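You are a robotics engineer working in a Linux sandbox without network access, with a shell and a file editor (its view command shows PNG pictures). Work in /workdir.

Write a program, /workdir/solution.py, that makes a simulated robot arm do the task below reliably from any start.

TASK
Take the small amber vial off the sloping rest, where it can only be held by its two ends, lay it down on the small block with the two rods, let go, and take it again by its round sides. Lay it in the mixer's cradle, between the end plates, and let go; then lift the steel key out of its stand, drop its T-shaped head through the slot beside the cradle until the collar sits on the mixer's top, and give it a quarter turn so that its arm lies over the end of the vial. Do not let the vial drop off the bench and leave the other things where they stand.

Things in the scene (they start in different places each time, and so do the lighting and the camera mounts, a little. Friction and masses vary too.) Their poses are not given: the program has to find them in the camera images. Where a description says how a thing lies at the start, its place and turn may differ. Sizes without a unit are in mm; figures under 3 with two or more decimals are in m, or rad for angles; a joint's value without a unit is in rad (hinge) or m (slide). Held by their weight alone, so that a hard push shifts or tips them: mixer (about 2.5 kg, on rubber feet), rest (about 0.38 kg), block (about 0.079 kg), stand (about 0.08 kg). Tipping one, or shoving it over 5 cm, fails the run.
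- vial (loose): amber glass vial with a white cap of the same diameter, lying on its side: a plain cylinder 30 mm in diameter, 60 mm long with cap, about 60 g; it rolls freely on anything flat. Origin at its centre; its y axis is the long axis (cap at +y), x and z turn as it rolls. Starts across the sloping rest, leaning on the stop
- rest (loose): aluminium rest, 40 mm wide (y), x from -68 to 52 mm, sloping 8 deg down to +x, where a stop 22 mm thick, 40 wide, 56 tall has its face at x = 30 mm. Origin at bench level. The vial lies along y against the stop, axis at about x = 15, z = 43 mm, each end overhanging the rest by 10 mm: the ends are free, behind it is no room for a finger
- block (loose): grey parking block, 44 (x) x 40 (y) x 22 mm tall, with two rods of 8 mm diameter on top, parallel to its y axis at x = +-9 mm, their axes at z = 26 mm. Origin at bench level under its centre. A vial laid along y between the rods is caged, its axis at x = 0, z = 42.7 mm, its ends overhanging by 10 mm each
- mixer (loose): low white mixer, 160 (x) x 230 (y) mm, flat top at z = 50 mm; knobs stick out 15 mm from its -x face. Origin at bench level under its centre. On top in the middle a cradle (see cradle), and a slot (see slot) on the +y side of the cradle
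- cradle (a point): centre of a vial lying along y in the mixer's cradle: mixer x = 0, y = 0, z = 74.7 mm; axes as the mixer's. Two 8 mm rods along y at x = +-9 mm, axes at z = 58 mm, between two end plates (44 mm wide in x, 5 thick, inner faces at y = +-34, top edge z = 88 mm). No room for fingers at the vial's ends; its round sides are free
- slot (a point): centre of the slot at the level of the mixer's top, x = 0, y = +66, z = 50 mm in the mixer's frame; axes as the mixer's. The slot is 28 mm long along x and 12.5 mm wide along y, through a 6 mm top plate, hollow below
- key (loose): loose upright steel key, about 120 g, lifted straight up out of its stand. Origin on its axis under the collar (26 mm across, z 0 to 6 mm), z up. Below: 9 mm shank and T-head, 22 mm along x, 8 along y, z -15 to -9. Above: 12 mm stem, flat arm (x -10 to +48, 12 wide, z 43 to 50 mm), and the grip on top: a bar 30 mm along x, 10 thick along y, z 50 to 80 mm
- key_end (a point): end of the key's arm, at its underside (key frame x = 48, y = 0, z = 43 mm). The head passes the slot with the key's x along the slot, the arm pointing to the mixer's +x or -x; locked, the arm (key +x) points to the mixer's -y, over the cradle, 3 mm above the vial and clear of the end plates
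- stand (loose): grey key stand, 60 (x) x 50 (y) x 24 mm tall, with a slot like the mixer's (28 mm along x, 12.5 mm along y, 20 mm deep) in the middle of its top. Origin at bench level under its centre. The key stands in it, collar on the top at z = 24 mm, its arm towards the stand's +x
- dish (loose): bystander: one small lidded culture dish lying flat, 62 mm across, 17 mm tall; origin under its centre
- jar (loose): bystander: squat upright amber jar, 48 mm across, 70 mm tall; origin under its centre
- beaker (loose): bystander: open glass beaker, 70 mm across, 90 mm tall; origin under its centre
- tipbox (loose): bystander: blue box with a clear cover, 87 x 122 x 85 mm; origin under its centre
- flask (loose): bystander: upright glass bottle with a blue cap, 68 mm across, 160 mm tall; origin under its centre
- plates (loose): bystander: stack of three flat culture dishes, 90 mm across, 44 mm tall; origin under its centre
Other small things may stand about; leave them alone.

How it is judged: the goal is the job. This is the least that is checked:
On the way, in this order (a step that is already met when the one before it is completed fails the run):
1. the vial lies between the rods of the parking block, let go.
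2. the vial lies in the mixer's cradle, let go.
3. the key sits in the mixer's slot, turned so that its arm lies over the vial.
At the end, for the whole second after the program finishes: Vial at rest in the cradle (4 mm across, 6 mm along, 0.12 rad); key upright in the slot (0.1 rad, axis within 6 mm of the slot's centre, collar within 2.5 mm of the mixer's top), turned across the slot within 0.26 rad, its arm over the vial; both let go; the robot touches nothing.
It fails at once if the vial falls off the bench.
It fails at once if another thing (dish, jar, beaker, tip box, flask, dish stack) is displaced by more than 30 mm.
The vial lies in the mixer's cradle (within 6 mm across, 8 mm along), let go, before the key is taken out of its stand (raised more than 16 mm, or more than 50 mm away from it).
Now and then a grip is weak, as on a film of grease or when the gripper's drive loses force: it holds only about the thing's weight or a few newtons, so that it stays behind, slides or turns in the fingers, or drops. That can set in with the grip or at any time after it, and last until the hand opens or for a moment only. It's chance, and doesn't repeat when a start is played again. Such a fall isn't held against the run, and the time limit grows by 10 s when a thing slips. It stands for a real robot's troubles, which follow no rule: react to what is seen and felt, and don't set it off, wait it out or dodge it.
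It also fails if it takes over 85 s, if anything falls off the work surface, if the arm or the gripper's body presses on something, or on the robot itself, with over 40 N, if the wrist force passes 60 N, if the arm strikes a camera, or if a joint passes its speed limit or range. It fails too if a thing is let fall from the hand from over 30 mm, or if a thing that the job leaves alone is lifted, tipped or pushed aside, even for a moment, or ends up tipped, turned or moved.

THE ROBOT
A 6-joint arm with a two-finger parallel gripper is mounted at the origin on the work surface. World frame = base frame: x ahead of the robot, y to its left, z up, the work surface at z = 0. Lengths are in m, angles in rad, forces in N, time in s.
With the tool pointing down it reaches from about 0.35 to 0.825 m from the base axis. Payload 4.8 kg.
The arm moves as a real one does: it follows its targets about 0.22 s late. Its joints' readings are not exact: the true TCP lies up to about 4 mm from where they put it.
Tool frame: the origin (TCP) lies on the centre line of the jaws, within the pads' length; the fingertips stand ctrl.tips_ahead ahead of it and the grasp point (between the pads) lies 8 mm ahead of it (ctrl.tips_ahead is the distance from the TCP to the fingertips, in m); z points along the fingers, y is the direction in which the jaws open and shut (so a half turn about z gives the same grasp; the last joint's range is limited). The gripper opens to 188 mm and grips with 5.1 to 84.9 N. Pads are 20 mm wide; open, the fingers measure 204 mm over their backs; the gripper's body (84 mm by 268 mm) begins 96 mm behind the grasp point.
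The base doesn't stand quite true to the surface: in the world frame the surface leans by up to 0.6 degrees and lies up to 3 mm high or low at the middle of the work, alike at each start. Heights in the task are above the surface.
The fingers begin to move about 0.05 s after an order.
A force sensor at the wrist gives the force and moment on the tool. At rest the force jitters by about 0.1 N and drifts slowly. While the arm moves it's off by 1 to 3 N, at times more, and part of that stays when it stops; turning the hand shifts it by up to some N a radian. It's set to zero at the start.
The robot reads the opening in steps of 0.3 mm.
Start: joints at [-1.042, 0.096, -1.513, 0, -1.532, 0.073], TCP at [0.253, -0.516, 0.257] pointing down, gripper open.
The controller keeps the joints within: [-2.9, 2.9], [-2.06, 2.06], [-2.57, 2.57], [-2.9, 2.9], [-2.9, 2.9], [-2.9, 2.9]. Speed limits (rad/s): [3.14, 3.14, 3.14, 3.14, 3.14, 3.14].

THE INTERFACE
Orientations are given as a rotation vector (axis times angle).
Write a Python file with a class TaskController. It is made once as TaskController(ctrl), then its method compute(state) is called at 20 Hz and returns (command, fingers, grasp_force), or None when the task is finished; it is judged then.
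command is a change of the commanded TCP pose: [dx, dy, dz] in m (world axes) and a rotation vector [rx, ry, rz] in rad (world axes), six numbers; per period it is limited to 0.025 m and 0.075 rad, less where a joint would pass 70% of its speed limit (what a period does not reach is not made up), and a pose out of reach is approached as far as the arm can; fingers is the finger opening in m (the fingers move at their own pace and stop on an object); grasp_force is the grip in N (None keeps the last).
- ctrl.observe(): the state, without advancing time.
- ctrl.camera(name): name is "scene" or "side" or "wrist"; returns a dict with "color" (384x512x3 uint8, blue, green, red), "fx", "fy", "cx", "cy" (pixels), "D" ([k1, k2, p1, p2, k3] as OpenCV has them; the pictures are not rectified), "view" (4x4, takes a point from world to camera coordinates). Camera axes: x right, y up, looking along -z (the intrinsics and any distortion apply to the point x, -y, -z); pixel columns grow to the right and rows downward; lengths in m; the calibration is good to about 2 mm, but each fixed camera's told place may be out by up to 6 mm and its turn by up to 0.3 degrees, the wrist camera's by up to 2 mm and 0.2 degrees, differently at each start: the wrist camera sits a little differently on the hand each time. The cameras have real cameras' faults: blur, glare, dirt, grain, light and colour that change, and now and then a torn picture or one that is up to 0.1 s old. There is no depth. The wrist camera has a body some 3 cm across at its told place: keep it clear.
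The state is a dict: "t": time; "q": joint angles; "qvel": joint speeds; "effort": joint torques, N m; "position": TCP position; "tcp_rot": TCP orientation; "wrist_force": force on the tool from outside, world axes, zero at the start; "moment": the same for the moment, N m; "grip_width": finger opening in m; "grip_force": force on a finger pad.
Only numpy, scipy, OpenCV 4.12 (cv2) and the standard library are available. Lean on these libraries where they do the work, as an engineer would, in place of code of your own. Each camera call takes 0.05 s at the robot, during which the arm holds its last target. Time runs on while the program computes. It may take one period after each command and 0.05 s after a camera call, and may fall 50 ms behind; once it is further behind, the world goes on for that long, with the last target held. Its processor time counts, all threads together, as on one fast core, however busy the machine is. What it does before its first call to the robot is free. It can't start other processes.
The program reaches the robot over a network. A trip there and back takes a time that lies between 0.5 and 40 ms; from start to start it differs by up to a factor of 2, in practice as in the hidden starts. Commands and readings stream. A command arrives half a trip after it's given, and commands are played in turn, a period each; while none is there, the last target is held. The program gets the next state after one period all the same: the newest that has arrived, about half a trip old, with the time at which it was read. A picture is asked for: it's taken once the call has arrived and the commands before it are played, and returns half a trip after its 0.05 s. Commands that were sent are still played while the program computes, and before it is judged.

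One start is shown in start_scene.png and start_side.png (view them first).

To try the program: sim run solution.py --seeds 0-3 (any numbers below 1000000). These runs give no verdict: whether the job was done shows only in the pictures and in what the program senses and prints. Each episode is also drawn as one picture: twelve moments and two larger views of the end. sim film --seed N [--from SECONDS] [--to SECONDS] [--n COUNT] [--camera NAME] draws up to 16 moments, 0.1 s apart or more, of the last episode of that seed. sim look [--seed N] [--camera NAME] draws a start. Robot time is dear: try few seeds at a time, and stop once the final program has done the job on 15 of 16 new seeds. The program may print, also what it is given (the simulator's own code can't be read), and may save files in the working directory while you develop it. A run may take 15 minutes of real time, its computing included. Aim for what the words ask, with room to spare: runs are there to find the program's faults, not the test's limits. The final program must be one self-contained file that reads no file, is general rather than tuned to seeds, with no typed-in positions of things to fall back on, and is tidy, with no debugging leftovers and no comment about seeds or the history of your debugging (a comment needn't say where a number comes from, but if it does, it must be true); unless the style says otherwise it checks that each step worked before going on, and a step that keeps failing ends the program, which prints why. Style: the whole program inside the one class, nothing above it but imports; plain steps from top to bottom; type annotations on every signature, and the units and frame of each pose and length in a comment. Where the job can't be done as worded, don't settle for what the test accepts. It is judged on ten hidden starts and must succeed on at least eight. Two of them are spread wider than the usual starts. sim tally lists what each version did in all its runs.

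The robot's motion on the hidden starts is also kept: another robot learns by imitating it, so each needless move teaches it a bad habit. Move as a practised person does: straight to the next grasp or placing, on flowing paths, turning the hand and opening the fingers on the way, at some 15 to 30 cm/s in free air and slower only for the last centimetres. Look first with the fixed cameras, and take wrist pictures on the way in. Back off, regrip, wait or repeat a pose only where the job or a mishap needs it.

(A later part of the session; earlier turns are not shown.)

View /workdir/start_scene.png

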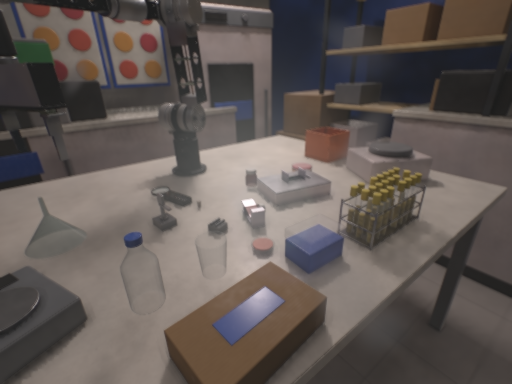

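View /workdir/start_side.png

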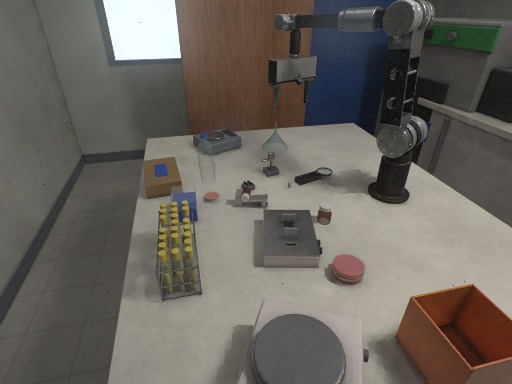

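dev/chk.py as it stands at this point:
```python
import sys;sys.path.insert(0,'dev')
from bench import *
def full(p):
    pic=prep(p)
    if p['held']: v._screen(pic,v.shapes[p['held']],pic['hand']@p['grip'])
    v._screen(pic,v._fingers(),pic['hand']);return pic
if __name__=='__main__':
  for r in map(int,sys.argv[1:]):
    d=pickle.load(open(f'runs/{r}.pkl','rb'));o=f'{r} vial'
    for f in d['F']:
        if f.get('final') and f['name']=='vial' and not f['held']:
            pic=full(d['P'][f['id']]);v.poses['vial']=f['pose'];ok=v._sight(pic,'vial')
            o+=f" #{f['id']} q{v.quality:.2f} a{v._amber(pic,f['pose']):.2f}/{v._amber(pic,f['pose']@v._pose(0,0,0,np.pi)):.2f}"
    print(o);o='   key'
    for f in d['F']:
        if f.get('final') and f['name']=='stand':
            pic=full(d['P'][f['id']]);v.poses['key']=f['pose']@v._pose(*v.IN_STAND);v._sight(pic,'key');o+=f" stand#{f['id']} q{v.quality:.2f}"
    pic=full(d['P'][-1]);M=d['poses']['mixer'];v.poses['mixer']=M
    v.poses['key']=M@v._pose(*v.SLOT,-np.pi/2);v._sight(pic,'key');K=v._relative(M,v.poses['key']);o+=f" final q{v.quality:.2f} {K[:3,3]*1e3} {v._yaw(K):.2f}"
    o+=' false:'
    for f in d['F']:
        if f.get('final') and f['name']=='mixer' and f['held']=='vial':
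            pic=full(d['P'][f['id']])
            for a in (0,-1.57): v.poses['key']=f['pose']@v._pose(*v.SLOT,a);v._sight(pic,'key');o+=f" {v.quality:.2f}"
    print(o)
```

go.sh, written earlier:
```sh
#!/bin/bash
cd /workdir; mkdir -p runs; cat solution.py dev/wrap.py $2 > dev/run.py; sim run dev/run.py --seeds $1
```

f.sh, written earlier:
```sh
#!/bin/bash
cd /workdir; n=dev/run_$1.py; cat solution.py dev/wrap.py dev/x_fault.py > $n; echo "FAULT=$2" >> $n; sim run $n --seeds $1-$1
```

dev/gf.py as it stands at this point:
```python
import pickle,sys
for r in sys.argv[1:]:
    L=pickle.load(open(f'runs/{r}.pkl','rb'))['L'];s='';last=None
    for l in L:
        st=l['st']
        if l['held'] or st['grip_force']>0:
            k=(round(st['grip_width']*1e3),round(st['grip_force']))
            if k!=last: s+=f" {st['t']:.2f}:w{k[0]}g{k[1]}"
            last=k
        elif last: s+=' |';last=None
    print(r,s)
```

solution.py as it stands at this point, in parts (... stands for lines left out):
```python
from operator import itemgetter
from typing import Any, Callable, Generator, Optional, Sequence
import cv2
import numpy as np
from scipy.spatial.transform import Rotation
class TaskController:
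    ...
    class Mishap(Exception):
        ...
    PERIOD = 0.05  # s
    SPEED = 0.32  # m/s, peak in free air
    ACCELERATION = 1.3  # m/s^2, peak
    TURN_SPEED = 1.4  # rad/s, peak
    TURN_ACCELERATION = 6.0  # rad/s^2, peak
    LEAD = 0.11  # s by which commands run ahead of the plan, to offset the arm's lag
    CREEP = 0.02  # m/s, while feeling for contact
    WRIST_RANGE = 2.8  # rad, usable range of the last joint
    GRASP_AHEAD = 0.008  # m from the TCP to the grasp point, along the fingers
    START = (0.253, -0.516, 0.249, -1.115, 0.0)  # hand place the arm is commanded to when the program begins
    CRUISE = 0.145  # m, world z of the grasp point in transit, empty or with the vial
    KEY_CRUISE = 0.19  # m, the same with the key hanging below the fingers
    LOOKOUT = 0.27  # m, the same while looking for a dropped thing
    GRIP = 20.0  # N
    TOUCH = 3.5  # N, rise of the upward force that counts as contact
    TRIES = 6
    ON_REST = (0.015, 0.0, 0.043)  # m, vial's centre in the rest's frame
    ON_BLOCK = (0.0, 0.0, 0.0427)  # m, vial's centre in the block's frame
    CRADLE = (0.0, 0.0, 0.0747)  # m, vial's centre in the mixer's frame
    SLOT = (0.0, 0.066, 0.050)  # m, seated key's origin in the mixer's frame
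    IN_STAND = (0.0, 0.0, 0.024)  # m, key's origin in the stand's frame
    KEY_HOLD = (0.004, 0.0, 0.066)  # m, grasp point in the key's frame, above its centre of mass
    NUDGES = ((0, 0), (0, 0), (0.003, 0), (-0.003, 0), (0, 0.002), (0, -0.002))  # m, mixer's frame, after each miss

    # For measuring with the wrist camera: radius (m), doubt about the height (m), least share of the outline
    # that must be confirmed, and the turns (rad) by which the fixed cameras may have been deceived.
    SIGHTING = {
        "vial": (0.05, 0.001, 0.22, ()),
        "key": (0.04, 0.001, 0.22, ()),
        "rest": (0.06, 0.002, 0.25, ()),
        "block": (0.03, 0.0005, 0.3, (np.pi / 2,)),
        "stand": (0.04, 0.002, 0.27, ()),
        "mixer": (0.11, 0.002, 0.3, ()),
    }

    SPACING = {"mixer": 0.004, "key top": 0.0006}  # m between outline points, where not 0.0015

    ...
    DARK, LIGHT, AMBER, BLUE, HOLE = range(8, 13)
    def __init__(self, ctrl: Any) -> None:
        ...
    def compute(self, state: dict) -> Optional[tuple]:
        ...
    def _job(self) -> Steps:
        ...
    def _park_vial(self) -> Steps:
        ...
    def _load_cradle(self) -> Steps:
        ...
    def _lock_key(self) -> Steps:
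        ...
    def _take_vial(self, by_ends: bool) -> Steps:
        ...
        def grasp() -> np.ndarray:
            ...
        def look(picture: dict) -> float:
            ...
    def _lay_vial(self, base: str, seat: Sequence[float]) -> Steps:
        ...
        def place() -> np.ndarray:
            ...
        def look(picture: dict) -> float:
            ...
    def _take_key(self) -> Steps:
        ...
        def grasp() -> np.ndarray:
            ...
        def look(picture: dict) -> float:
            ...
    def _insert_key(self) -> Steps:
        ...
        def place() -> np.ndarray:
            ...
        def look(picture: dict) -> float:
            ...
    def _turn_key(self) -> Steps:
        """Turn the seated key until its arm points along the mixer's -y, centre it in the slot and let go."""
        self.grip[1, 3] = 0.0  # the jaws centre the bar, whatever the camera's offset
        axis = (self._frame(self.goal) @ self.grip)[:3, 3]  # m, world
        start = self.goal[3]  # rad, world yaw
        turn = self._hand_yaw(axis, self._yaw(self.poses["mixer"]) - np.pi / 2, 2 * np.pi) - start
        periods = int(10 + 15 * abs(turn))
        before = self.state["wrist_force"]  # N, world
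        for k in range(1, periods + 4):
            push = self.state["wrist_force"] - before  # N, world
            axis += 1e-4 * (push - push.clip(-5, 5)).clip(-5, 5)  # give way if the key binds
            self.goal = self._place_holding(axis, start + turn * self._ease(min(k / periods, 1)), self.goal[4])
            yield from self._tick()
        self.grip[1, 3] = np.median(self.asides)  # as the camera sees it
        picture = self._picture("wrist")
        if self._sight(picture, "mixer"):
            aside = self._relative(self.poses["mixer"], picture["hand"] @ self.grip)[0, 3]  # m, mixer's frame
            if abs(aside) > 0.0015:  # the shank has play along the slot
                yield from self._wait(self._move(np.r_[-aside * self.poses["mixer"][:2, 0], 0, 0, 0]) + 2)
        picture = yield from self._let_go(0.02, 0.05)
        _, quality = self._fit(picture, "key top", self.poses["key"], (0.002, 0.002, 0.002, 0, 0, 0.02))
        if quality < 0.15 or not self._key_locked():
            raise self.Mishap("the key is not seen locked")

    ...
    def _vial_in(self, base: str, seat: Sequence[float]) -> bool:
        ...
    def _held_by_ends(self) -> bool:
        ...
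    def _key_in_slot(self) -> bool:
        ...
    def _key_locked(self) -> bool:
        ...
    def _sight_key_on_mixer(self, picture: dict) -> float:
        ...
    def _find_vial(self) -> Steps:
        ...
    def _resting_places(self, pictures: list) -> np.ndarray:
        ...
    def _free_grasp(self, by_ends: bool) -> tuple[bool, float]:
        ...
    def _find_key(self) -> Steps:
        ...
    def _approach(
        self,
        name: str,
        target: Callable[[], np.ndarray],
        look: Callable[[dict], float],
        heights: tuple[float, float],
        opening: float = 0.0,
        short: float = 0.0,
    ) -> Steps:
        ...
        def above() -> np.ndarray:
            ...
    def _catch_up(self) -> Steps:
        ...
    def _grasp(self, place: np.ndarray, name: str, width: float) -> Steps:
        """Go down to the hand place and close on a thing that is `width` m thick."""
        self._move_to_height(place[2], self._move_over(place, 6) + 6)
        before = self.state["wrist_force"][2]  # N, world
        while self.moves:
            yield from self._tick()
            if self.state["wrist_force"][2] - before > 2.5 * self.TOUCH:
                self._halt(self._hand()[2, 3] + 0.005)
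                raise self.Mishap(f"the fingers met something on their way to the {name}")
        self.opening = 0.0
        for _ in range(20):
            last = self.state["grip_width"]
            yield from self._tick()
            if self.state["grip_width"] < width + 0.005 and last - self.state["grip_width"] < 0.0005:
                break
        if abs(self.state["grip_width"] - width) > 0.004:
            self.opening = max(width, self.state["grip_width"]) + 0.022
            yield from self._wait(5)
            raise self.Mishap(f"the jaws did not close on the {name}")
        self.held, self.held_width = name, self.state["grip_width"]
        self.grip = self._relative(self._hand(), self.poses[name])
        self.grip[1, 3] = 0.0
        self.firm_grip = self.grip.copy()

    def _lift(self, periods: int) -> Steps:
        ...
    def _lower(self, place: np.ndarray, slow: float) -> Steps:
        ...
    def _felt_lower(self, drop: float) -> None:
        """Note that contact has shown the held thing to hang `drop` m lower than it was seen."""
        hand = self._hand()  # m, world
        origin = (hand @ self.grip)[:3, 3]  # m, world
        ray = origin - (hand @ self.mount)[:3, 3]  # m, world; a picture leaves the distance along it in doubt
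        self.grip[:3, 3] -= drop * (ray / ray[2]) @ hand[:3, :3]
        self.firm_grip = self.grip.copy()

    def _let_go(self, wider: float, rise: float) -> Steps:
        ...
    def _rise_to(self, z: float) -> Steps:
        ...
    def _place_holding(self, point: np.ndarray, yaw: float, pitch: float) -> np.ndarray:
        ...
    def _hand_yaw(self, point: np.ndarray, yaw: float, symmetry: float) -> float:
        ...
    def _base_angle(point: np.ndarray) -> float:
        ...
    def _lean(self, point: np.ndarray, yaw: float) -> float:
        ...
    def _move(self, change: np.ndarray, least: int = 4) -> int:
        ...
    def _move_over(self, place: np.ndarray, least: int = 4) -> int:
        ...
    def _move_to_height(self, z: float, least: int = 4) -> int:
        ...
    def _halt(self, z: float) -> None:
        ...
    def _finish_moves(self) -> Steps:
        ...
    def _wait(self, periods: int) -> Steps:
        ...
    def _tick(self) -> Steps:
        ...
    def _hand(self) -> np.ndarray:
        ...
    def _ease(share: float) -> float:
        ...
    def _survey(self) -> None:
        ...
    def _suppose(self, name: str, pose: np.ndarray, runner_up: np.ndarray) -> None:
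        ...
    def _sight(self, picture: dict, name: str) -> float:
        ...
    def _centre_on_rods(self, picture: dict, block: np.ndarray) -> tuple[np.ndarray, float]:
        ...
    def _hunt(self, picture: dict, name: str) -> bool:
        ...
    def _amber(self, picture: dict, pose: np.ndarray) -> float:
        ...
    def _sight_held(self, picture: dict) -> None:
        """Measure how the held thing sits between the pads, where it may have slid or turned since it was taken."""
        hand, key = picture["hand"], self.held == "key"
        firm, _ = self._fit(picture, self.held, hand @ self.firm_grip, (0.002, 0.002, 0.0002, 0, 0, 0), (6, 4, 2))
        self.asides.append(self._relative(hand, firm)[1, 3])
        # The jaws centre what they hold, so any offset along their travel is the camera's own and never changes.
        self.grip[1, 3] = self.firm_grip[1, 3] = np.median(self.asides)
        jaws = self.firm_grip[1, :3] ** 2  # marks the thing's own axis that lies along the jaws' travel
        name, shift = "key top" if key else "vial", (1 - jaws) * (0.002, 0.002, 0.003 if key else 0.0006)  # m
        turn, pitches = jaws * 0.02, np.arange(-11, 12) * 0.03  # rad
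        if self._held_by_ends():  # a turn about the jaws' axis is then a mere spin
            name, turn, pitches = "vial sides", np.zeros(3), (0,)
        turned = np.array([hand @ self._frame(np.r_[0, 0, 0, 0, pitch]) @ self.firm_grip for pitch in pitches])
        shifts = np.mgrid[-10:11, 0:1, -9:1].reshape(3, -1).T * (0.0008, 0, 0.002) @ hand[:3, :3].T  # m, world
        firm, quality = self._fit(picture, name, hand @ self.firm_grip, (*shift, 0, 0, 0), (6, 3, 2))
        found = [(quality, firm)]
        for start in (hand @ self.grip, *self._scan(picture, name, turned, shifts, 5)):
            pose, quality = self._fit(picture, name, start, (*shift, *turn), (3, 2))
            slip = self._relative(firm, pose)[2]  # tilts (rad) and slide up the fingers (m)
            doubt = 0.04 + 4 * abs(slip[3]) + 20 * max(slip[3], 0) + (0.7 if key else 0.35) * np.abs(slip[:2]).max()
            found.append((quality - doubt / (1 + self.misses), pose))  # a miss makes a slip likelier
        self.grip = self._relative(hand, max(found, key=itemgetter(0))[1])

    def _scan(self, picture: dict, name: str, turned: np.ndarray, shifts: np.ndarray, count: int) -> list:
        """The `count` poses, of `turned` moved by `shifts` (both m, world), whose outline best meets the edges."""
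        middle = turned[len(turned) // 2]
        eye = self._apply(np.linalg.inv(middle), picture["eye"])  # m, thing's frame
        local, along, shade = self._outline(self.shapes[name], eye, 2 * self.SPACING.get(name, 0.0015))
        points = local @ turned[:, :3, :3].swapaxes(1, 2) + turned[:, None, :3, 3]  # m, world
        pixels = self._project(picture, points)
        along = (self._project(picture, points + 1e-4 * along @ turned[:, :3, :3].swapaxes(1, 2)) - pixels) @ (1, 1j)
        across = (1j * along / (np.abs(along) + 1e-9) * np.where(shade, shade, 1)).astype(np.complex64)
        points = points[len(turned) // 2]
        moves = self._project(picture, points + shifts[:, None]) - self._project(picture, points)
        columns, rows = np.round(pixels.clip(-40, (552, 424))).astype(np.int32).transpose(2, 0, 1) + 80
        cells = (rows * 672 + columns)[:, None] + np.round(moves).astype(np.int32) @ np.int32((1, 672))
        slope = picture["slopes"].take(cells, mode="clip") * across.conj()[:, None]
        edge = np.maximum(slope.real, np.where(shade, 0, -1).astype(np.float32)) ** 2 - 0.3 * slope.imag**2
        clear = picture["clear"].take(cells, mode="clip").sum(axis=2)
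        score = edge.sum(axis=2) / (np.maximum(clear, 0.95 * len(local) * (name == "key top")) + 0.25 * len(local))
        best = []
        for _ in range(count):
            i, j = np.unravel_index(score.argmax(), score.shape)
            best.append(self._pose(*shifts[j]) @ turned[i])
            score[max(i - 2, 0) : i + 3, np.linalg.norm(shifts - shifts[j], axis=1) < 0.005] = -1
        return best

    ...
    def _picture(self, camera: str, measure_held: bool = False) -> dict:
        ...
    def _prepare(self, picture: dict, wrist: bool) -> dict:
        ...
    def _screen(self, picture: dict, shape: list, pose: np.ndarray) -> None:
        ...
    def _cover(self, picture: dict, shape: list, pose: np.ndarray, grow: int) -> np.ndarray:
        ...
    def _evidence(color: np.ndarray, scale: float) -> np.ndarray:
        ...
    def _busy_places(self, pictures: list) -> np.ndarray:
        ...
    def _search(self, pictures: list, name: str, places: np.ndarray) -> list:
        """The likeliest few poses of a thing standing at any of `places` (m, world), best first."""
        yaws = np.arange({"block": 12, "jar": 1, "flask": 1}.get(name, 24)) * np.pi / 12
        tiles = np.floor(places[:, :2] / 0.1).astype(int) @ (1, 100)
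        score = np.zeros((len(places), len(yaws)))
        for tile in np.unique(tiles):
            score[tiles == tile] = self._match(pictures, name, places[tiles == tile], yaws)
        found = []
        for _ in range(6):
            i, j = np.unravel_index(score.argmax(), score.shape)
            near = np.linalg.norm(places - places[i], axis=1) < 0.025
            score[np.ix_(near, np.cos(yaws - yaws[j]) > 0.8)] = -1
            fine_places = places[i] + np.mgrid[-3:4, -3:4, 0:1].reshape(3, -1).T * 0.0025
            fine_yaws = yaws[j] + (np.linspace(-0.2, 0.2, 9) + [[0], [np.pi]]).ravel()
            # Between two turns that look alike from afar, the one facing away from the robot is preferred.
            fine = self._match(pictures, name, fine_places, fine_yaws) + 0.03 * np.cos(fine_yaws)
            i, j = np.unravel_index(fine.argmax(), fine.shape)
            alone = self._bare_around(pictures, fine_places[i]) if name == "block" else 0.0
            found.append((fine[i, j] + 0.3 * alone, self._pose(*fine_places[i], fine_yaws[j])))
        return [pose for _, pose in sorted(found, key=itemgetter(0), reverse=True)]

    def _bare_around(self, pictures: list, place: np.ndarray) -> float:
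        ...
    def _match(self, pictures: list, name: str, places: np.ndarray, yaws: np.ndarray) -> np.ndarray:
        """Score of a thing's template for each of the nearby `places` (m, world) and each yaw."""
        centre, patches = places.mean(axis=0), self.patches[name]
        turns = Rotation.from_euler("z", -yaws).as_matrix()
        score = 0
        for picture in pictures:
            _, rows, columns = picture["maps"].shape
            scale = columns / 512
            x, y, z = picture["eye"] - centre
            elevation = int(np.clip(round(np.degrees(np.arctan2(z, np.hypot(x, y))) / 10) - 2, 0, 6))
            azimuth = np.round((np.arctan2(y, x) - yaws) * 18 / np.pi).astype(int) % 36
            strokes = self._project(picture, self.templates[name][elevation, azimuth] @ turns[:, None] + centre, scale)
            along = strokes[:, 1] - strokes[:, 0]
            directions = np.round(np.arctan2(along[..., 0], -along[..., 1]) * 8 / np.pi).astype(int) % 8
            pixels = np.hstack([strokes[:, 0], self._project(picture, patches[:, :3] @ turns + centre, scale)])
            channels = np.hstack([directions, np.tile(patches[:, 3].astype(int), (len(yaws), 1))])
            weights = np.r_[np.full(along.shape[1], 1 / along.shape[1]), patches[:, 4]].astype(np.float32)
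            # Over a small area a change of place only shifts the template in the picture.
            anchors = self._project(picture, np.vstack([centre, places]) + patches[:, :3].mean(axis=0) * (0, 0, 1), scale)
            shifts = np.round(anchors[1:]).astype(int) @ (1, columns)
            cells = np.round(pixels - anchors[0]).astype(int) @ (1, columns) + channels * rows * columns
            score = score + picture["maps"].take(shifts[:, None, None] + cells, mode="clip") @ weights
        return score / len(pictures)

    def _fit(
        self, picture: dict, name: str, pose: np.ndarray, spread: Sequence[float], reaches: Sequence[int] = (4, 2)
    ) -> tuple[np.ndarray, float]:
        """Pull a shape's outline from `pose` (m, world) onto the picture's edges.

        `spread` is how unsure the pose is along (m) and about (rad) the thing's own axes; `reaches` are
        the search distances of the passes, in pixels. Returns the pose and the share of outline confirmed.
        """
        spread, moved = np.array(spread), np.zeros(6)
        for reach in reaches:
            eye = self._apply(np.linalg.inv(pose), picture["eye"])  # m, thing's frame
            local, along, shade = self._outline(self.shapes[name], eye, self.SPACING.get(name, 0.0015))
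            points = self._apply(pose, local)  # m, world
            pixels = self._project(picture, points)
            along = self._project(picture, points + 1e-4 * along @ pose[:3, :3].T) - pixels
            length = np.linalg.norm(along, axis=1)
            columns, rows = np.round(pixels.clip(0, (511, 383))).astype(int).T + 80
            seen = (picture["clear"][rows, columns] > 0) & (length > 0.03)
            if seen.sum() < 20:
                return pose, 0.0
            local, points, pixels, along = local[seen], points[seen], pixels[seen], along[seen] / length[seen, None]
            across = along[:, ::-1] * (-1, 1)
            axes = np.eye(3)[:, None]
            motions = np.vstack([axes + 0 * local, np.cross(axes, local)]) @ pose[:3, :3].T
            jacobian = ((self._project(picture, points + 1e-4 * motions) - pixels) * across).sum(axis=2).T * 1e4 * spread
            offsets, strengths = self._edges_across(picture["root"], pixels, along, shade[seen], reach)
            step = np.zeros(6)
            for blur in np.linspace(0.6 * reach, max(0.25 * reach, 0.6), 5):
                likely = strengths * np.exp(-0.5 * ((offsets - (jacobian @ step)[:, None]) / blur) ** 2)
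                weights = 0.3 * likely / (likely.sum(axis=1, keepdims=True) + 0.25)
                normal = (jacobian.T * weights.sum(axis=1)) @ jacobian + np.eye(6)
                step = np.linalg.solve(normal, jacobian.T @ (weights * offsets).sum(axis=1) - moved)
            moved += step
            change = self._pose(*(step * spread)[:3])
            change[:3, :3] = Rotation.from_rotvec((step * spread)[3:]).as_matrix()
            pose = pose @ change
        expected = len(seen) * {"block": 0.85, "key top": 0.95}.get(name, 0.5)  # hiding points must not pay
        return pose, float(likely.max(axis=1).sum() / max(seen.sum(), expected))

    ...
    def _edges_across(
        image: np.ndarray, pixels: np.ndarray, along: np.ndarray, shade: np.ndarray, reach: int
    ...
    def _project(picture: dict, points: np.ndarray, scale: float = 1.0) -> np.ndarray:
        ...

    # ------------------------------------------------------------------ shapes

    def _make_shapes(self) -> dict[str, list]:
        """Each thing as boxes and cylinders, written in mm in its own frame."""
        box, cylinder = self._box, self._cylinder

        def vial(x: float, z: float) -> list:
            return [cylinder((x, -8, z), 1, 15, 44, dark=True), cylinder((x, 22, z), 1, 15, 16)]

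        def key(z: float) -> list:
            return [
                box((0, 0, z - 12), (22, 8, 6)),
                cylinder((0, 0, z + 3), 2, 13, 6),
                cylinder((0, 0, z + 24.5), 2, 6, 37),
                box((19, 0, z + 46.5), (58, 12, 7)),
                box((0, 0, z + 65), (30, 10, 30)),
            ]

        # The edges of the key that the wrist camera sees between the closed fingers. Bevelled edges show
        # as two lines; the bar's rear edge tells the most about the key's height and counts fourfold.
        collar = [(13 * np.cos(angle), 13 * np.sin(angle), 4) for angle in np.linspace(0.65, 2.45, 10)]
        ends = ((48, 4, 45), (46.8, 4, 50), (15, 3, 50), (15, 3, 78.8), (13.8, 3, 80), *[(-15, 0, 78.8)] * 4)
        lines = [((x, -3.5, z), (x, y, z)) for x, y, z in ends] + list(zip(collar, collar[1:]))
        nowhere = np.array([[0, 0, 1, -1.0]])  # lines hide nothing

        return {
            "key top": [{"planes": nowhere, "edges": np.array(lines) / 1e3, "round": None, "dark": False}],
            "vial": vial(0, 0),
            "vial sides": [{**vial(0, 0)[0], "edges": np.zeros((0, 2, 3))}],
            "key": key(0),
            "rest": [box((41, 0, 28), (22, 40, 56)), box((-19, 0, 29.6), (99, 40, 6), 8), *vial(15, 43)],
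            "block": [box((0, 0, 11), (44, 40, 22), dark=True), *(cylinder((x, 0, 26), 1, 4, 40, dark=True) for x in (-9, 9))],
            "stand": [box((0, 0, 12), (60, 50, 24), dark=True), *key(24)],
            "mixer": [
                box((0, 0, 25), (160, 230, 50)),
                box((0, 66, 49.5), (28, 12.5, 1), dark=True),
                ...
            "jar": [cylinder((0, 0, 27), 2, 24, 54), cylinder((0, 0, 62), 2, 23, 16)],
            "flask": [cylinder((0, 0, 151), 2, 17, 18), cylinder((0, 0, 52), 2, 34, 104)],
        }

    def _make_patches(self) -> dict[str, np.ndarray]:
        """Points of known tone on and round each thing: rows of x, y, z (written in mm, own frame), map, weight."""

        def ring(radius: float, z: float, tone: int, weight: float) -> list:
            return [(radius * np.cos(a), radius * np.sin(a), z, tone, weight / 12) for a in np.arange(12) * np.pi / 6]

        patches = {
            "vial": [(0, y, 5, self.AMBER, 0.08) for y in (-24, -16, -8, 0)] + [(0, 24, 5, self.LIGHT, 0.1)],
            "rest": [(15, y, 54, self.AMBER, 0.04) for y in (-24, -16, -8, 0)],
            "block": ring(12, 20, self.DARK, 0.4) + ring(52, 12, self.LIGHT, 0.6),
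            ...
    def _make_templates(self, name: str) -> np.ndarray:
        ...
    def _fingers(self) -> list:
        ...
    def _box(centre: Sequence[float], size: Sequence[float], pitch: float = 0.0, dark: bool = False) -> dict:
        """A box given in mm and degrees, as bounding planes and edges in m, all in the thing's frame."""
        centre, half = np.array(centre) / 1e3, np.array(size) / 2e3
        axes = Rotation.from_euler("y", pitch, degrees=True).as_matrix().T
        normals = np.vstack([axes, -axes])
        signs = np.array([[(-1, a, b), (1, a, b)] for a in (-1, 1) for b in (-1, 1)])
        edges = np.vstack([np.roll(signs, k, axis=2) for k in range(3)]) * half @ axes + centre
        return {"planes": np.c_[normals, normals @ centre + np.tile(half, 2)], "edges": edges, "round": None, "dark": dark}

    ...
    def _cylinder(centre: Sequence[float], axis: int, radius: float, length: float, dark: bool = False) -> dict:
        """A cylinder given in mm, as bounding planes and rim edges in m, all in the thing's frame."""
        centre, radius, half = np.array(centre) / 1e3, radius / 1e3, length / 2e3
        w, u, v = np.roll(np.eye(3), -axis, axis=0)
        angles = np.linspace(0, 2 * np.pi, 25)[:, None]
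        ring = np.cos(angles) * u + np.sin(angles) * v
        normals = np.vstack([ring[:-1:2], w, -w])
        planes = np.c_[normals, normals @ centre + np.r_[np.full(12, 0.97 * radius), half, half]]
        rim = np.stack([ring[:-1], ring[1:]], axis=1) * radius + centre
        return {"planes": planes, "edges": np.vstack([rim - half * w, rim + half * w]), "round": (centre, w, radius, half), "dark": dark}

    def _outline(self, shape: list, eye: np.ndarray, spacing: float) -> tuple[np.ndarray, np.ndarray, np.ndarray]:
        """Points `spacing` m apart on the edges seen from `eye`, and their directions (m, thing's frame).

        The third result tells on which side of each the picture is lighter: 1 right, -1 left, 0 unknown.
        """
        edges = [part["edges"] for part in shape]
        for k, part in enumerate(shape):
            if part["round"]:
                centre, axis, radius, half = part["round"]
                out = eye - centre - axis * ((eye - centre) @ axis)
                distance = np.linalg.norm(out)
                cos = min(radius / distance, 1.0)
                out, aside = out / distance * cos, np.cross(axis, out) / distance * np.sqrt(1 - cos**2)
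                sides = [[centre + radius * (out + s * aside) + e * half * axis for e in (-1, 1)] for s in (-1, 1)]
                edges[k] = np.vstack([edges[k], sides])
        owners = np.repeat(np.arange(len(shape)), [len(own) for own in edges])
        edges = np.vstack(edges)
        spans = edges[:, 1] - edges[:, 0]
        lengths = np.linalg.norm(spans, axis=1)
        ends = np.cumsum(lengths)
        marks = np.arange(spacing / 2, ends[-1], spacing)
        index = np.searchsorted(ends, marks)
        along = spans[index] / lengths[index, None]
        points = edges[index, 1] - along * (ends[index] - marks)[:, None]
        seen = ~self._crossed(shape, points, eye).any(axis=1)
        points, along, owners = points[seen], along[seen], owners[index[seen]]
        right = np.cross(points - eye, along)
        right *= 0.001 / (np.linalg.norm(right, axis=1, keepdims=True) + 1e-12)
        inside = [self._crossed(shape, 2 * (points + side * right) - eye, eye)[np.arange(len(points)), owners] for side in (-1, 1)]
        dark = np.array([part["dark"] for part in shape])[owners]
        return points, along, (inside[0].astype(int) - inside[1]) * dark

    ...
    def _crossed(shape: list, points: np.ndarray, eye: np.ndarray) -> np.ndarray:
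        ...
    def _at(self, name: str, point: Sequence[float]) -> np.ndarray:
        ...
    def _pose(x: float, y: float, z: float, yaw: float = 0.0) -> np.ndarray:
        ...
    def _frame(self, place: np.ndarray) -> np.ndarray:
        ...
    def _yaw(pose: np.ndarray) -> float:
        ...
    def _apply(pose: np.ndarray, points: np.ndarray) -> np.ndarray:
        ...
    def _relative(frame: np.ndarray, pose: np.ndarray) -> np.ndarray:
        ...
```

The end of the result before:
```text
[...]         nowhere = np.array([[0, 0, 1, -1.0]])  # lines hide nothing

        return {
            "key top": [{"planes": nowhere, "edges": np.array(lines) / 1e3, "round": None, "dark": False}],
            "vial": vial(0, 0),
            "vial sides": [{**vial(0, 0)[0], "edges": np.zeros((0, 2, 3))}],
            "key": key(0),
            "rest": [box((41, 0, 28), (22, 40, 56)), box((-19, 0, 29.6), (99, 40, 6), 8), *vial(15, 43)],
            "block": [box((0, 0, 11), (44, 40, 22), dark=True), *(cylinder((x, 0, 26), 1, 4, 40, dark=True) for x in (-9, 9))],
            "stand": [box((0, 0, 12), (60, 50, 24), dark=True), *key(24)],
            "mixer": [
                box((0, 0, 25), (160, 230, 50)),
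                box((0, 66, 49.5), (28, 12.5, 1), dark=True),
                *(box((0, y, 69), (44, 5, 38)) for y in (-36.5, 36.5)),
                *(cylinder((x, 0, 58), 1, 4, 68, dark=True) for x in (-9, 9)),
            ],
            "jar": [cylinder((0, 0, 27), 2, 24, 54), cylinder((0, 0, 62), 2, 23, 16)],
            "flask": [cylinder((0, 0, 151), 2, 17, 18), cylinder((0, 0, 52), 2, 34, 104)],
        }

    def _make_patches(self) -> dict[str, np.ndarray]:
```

```bash
cd /workdir && export OMP_NUM_THREADS=1 OPENBLAS_NUM_THREADS=1; cat /tmp/lib.py - > /tmp/p.py <<'E'
rep('''            anchors = self._project(picture, np.vstack([centre, places]) + patches[:, :3].mean(axis=0) * (0, 0, 1), scale)
''','''            anchors = self._project(picture, np.vstack([centre, places]) + (0, 0, patches[:, 2].mean()), scale)
''')
rep('''            jacobian = ((self._project(picture, points + 1e-4 * motions) - pixels) * across).sum(axis=2).T * 1e4 * spread
''','''            flow = (self._project(picture, points + 1e-4 * motions) - pixels) * 1e4  # pixels per m or rad
            jacobian = (flow * across).sum(axis=2).T * spread
''')
rep('''            "block": [box((0, 0, 11), (44, 40, 22), dark=True), *(cylinder((x, 0, 26), 1, 4, 40, dark=True) for x in (-9, 9))],
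''','''            "block": [
                box((0, 0, 11), (44, 40, 22), dark=True),
                *(cylinder((x, 0, 26), 1, 4, 40, dark=True) for x in (-9, 9)),
            ],
''')
rep('''        return {"planes": np.c_[normals, normals @ centre + np.tile(half, 2)], "edges": edges, "round": None, "dark": dark}
''','''        planes = np.c_[normals, normals @ centre + np.tile(half, 2)]
        return {"planes": planes, "edges": edges, "round": None, "dark": dark}
''')
rep('''        return {"planes": planes, "edges": np.vstack([rim - half * w, rim + half * w]), "round": (centre, w, radius, half), "dark": dark}
''','''        edges = np.vstack([rim - half * w, rim + half * w])
        return {"planes": planes, "edges": edges, "round": (centre, w, radius, half), "dark": dark}
''')
rep('''        inside = [self._crossed(shape, 2 * (points + side * right) - eye, eye)[np.arange(len(points)), owners] for side in (-1, 1)]
''','''        beyond = [2 * (points + side * right) - eye for side in (-1, 1)]  # ends of rays just past either side
        inside = [self._crossed(shape, ends, eye)[np.arange(len(points)), owners] for ends in beyond]
''')
rep('''        centre, patches = places.mean(axis=0), self.patches[name]
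''','''        centre, patches = places.mean(axis=0), self.patches[name]  # m, world and thing's frame
''')
rep('''reshape(3, -1).T * 0.0025
''','''reshape(3, -1).T * 0.0025  # m, world
''')
rep('''        def vial(x: float, z: float) -> list:
''','''        def vial(x: float, z: float) -> list:  # centre in mm, in the frame of what carries it
''')
rep('''        def key(z: float) -> list:
''','''        def key(z: float) -> list:  # origin's height in mm, in the frame of what carries it
''')
rep('''        def ring(radius: float, z: float, tone: int, weight: float) -> list:
''','''        def ring(radius: float, z: float, tone: int, weight: float) -> list:  # mm, thing's frame
''')
save()
E
python3 /tmp/p.py; cat > dev/fp.py <<'E'
import sys;sys.path.insert(0,'dev')
from chk import *
out=[]
for r in (16,17,18,19,24,25,26,27,28,29,30,31,32,33,34,35):
    d=pickle.load(open(f'runs/{r}.pkl','rb'));B=d['poses']['block'];best=[]
    for f in [f for f in d['F'] if f.get('final') and f['name'] in('stand','rest')]:
        pic=full(d['P'][f['id']]);pic['maps']=v._evidence(pic['color'],.375);pl=v._busy_places([pic]);pl=pl[np.linalg.norm(pl-B[:3,3],axis=1)>.06]
        for P in v._search([pic],'block',pl)[:3]:
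            v.poses['block']=P;q=v._sight(pic,'block');best.append(round(q,2))
    print(r,sorted(best)[-4:],'true',[round(f['q'],2) for f in d['F'] if f.get('final') and f['name']=='block'])
E
python3 dev/fp.py
```

```text
16 [0.0, 0.0, 0.0, 0.0] true [0.0, 0.62]
17 [0.0, 0.0, 0.0, 0.0] true [0.42, 0.62]
18 [0.0, 0.32, 0.33, 0.34] true [0.0, 0.66]
19 [0.0, 0.0, 0.0, 0.0] true [0.45, 0.67]
24 [0.0, 0.0, 0.31, 0.33] true [0.43, 0.61]
25 [0.0, 0.0, 0.0, 0.0] true [0.49, 0.57]
26 [0.0, 0.3, 0.31, 0.31] true [0.34, 0.48, 0.5]
27 [0.0, 0.0, 0.31, 0.31] true [0.51, 0.75]
28 [0.0, 0.0, 0.0, 0.3] true [0.44, 0.59]
29 [0.0, 0.0, 0.0, 0.41] true [0.47, 0.41]
30 [0.0, 0.0, 0.0, 0.34] true [0.44, 0.53]
31 [0.0, 0.0, 0.0, 0.0] true [0.61, 0.85]
32 [0.0, 0.0, 0.31, 0.33] true [0.0, 0.76, 0.67]
33 [0.0, 0.0, 0.0, 0.0] true [0.0, 0.66]
34 [0.0, 0.0, 0.0, 0.0] true [0.31, 0.71]
35 [0.0, 0.0, 0.0, 0.3] true [0.0, 0.74]
```

```bash
cd /workdir && sed -i 's/"block": (0.03, 0.0005, 0.3, /"block": (0.03, 0.0005, 0.37, /' solution.py && (dev/go.sh 1-1; dev/go.sh 15-15; dev/f.sh 45 "dict(sides=('loose',50,5),key=('loose',125,14))"; dev/f.sh 46 "dict(ends=('loose',17,5),key=('off',0,10,-.1))") | grep -v "^1 run"
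```

```text
seed 1: ran (30.53 s, 1.1 s of it while the program computed)
  peaks (forces smoothed over 0.04 s; joint_speed as a share of its limit): {'wrist_N': 10.55, 'joint_speed': 0.53}
  printed:
    Done: the vial lies in the cradle under the locked key.
    saved run | 38 | pictures | 17 | vial high -2.4 grip [-0.6  2.2 -0.5] pitch -0.00 | vial high -3.3 grip [-0.5  2.3 -0.2] pitch 0.00 | key high -0.2 grip [ -2.2   2.3 -62.6] pitch -0.00
seed 1 drawn, picture: /workdir/pics/film_64_1.png
seed 15: ran (30.17 s, 0.5 s of it while the program computed)
  peaks (forces smoothed over 0.04 s; joint_speed as a share of its limit): {'wrist_N': 10.64, 'joint_speed': 0.61}
  printed:
    Done: the vial lies in the cradle under the locked key.
    saved run | 39 | pictures | 18 | vial high -1.4 grip [ 0.6  2.7 -0.3] pitch -0.00 | vial high -1.4 grip [-0.6  2.8 -0.3] pitch 0.00 | key high -0.7 grip [ -1.9   2.9 -64.7] pitch 0.00
seed 15 drawn, picture: /workdir/pics/film_65_15.png
seed 45: ran (32.78 s, 0.56 s of it while the program computed)
  peaks (forces smoothed over 0.04 s; joint_speed as a share of its limit): {'wrist_N': 9.81, 'joint_speed': 0.58}
  printed:
    14.1 s, trying to lay the vial in the cradle: the vial slipped out of the fingers
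    Done: the vial lies in the cradle under the locked key.
    saved run | 40 | pictures | 21 | vial high -2.5 grip [-0.7  0.9 -0.4] pitch -0.00 | vial high 0.1 grip [-0.3  1.  -0.3] pitch 0.03 | key high -0.3 grip [ -2.4   1.1 -63.4] pitch -0.00
seed 45 drawn, picture: /workdir/pics/film_66_45.png
seed 46: ran (32.1 s, 0.65 s of it while the program computed)
  peaks (forces smoothed over 0.04 s; joint_speed as a share of its limit): {'wrist_N': 10.21, 'joint_speed': 0.57}
  printed:
    5.2 s, trying to park the vial on the block: the vial slipped out of the fingers
    true grip key [-13.4   0.  -76.7] 0.1
    Done: the vial lies in the cradle under the locked key.
    saved run | 41 | pictures | 22 | vial high -0.1 grip [-1.1  1.3 -5.7] pitch -0.00 | vial high -1.4 grip [-0.7  1.2 -0.2] pitch 0.02 | key high -1.9 grip [-12.3   1.2 -74.6] pitch -0.10
seed 46 drawn, picture: /workdir/pics/film_67_46.png
```

View /workdir/pics/film_66_45.png

```bash
cd /workdir && export OMP_NUM_THREADS=1 OPENBLAS_NUM_THREADS=1; python3 dev/an.py 40 28.5 32.8 | cut -c1-170 | awk 'NR%3==0'; sim tally | tail -8
```

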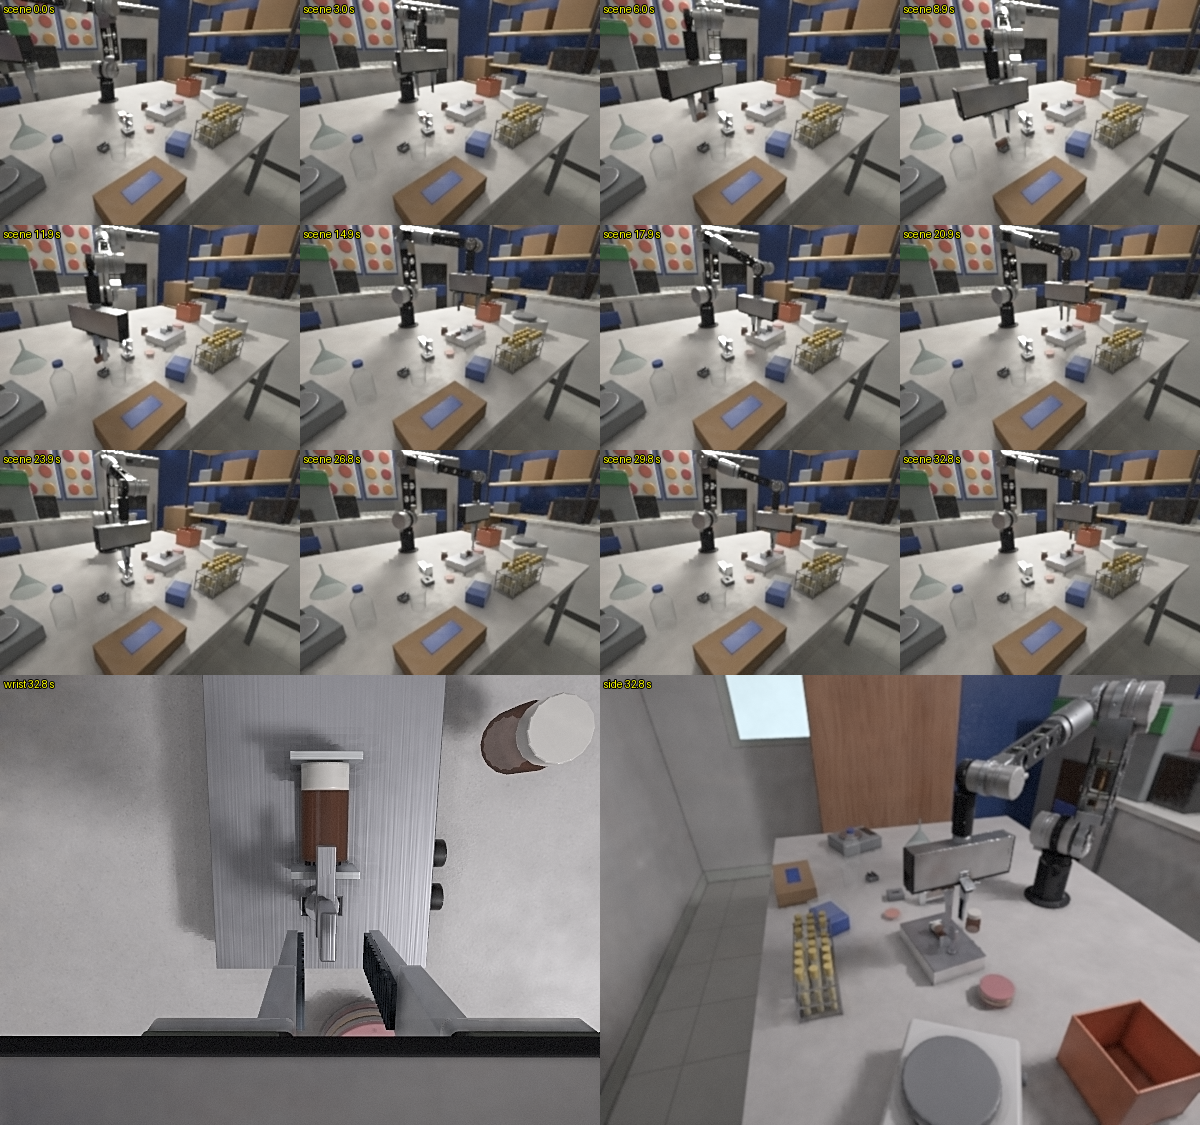

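```text
28.61 [473.6 249.7 111.6] -0.115 [ 0.7  0.6 -0.1] 0.152 [-1.7 -0.8] F [-1.2  1.   4.6] M [ -9.  -15.1   7.6] w 10.0 g 20.0 key cpu 0
28.76 [473.5 249.3 111.6] -0.303 [ 1.6  1.1 -0. ] 0.198 [-3.5 -2. ] F [-1.1  1.4  3.9] M [-7.  -8.7  6.9] w 10.0 g 20.0 key cpu 0
28.91 [473.3 248.8 111.6] -0.518 [2.7 1.7 0. ] 0.227 [-5.6 -3.3] F [-0.5  1.4  4.6] M [ -1.9 -23.5   4.8] w 10.0 g 20.0 key cpu 0
29.06 [473.  248.4 111.6] -0.741 [ 3.1  1.8 -0. ] 0.242 [-5.7 -3.2] F [0.2 1.2 5.6] M [  3.6 -26.2   4.9] w 10.0 g 20.0 key cpu 0
29.21 [472.7 248.1 111.6] -0.956 [ 3.5  1.9 -0.1] 0.239 [-5.7 -3. ] F [0.5 0.7 8.2] M [  1.2 -29.2   4.9] w 10.0 g 20.0 key cpu 0
29.36 [472.3 247.9 111.9] -1.144 [ 3.8  1.9 -0.4] 0.209 [-5.7 -3. ] F [1.1 0.2 9.5] M [  3.3 -39.7   2. ] w 10.0 g 20.0 key cpu 0
29.51 [472.  247.7 111.9] -1.290 [ 3.8  1.8 -0.4] 0.163 [-5.7 -3.1] F [ 1.6 -0.2  8.6] M [  1.2 -35.2   1.7] w 10.0 g 20.0 key cpu 1
29.66 [471.8 247.7 111.9] -1.383 [ 3.7  1.7 -0.4] 0.105 [-5.6 -3. ] F [1.1 0.1 8.7] M [  0.8 -34.8  -1.1] w 10.0 g 20.0 key cpu 0
29.81 [471.7 247.7 111.9] -1.415 [ 3.6  1.5 -0.5] 0.041 [-5.6 -3. ] F [1.4 0.3 8.7] M [  1.5 -35.1  -0.7] w 10.0 g 20.0 key cpu 0
29.96 [471.7 247.7 111.9] -1.415 [ 0.6 -0.1 -2.7] 0.002 [1.4 0.6] F [ 0.3 -0.4 -1. ] M [ 4.  -3.8 -1.8] w 13.7 g 0.1 key cpu 0
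30.17 [473.  247.9 111.9] -1.415 [-0.9 -0.5 -1.3] -0.002 [0.5 0.1] F [ 0.1 -0.4 -1.5] M [ 2.7 -5.9 -1.8] w 14.0 g 0.1 key cpu 0
30.32 [473.3 247.9 111.9] -1.415 [-1.5 -0.7 -1.2] -0.001 [1.6 0.8] F [ 0.2 -0.4 -1.2] M [ 6.1 -6.2 -0.9] w 14.0 g 0.1 key cpu 0
30.47 [473.3 247.9 111.9] -1.415 [-1.6 -0.8 -1. ] -0.000 [2.1 1.1] F [ 0.  -0.3 -1.5] M [ 0.6 -3.2 -2. ] w 14.0 g 0.1 None cpu 0
30.62 [473.3 247.9 111.9] -1.415 [-0.9 -0.4  0. ] 0.000 [0.8 0.3] F [ 0.1 -0.3 -1.4] M [ 2.3  1.2 -0.9] w 18.0 g 0.0 None cpu 0
30.82 [473.3 247.9 114.4] -1.415 [-0.1 -0.3 -1.7] -0.000 [-0.4 -0.4] F [ 0.2 -0.4 -1.6] M [ 0.2 -1.3 -3. ] w 29.7 g 0.0 None cpu 0
30.98 [473.3 247.9 126. ] -1.415 [ -0.3  -0.5 -11.8] -0.000 [1.5 0.7] F [-0.  -0.4 -2. ] M [ 1.2 -1.9 -0.9] w 30.1 g 0.0 None cpu 5
31.12 [473.3 247.9 142.4] -1.415 [ -0.4  -0.5 -18.3] -0.000 [3.2 1.7] F [-0.1 -0.8 -2.2] M [ 1.7 -2.3 -1. ] w 30.1 g 0.0 None cpu 0
31.27 [473.3 247.9 156.4] -1.415 [  0.2  -0.1 -15.2] -0.000 [1.1 0.4] F [ 0.9 -0.8 -1.3] M [ 1.9 -1.2 -2.3] w 30.1 g 0.0 None cpu 0
31.43 [473.3 247.9 161.9] -1.415 [ 0.4 -0.  -5.9] -0.000 [-0.2 -0.3] F [ 0.5 -0.2 -0.7] M [ 1.4 -1.6 -1.6] w 30.1 g 0.0 None cpu 0
version 17, dev/run.py: 6 runs, on seeds 31-36; peak wrist force 11 N, highest fall 0 mm, largest shift of a thing to be left alone 1 mm
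version 18, dev/run.py: 6 runs, on seeds 37-42; peak wrist force 13 N, highest fall 0 mm, largest shift of a thing to be left alone 4 mm
version 19, dev/run_43.py: 1 runs, on seeds 43; peak wrist force 12 N, highest fall 0 mm, largest shift of a thing to be left alone 2 mm
version 20, dev/run_44.py: 1 runs, on seeds 44; peak wrist force 6 N, highest fall 49 mm, largest shift of a thing to be left alone 1 mm
version 21, dev/run.py: 2 runs, on seeds 1,15; peak wrist force 11 N, highest fall 0 mm, largest shift of a thing to be left alone 3 mm
version 22, dev/run_45.py: 1 runs, on seeds 45; peak wrist force 10 N, highest fall 34 mm, largest shift of a thing to be left alone 0 mm
version 23, dev/run_46.py: 1 runs, on seeds 46; peak wrist force 10 N, highest fall 48 mm, largest shift of a thing to be left alone 5 mm
The program as it stands hasn't run.
```

```bash
cd /workdir && cat /tmp/lib.py - > /tmp/p.py <<'E'
rep('''        self._move_to_height(place[2], self._move_over(place, 6) + 6)
''','''        place = place - np.r_[self._camera_offset() * self._frame(place)[:3, 1], 0, 0]
        self._move_to_height(place[2], self._move_over(place, 6) + 6)
''')
rep('''        self.grip[1, 3] = 0.0
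        self.firm_grip''','''        self.grip[1, 3] = self._camera_offset()
        self.firm_grip''')
rep('''        self.grip[1, 3] = np.median(self.asides)  # as the camera sees it
''','''        self.grip[1, 3] = self._camera_offset()
''')
rep('''        # The jaws centre what they hold, so any offset along their travel is the camera's own and never changes.
        self.grip[1, 3] = self.firm_grip[1, 3] = np.median(self.asides)
''','''        self.grip[1, 3] = self.firm_grip[1, 3] = self._camera_offset()
''')
rep('''    def _scan(''','''    def _camera_offset(self) -> float:
        """How far off the wrist camera sees things, m, along the hand's y: the jaws centre what they hold."""
        return float(np.median(self.asides)) if self.asides else 0.0

    def _scan(''')
rep('''@ self.grip)[:3, 3]  # m, world
        start''','''@ self.grip)[:3, 3] + (0, 0, 0.001)  # m, world; the collar is not pressed on
        start''')
save()
E
python3 /tmp/p.py; awk 'length>120{print FNR": "$0}' solution.py; sim run solution.py --seeds 15-15; sim tally | tail -2
```

```text
seed 15: ran (30.78 s, 1.17 s of it while the program computed)
  peaks (forces smoothed over 0.04 s; joint_speed as a share of its limit): {'wrist_N': 11.7, 'joint_speed': 0.61}
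  printed:
    Done: the vial lies in the cradle under the locked key.
seed 15 drawn, picture: /workdir/pics/film_68_15.png
1 run
version 23, dev/run_46.py: 1 runs, on seeds 46; peak wrist force 10 N, highest fall 48 mm, largest shift of a thing to be left alone 5 mm
version 24, solution.py as it stands: 1 runs, on seeds 15; peak wrist force 12 N, highest fall 0 mm, largest shift of a thing to be left alone 1 mm
```

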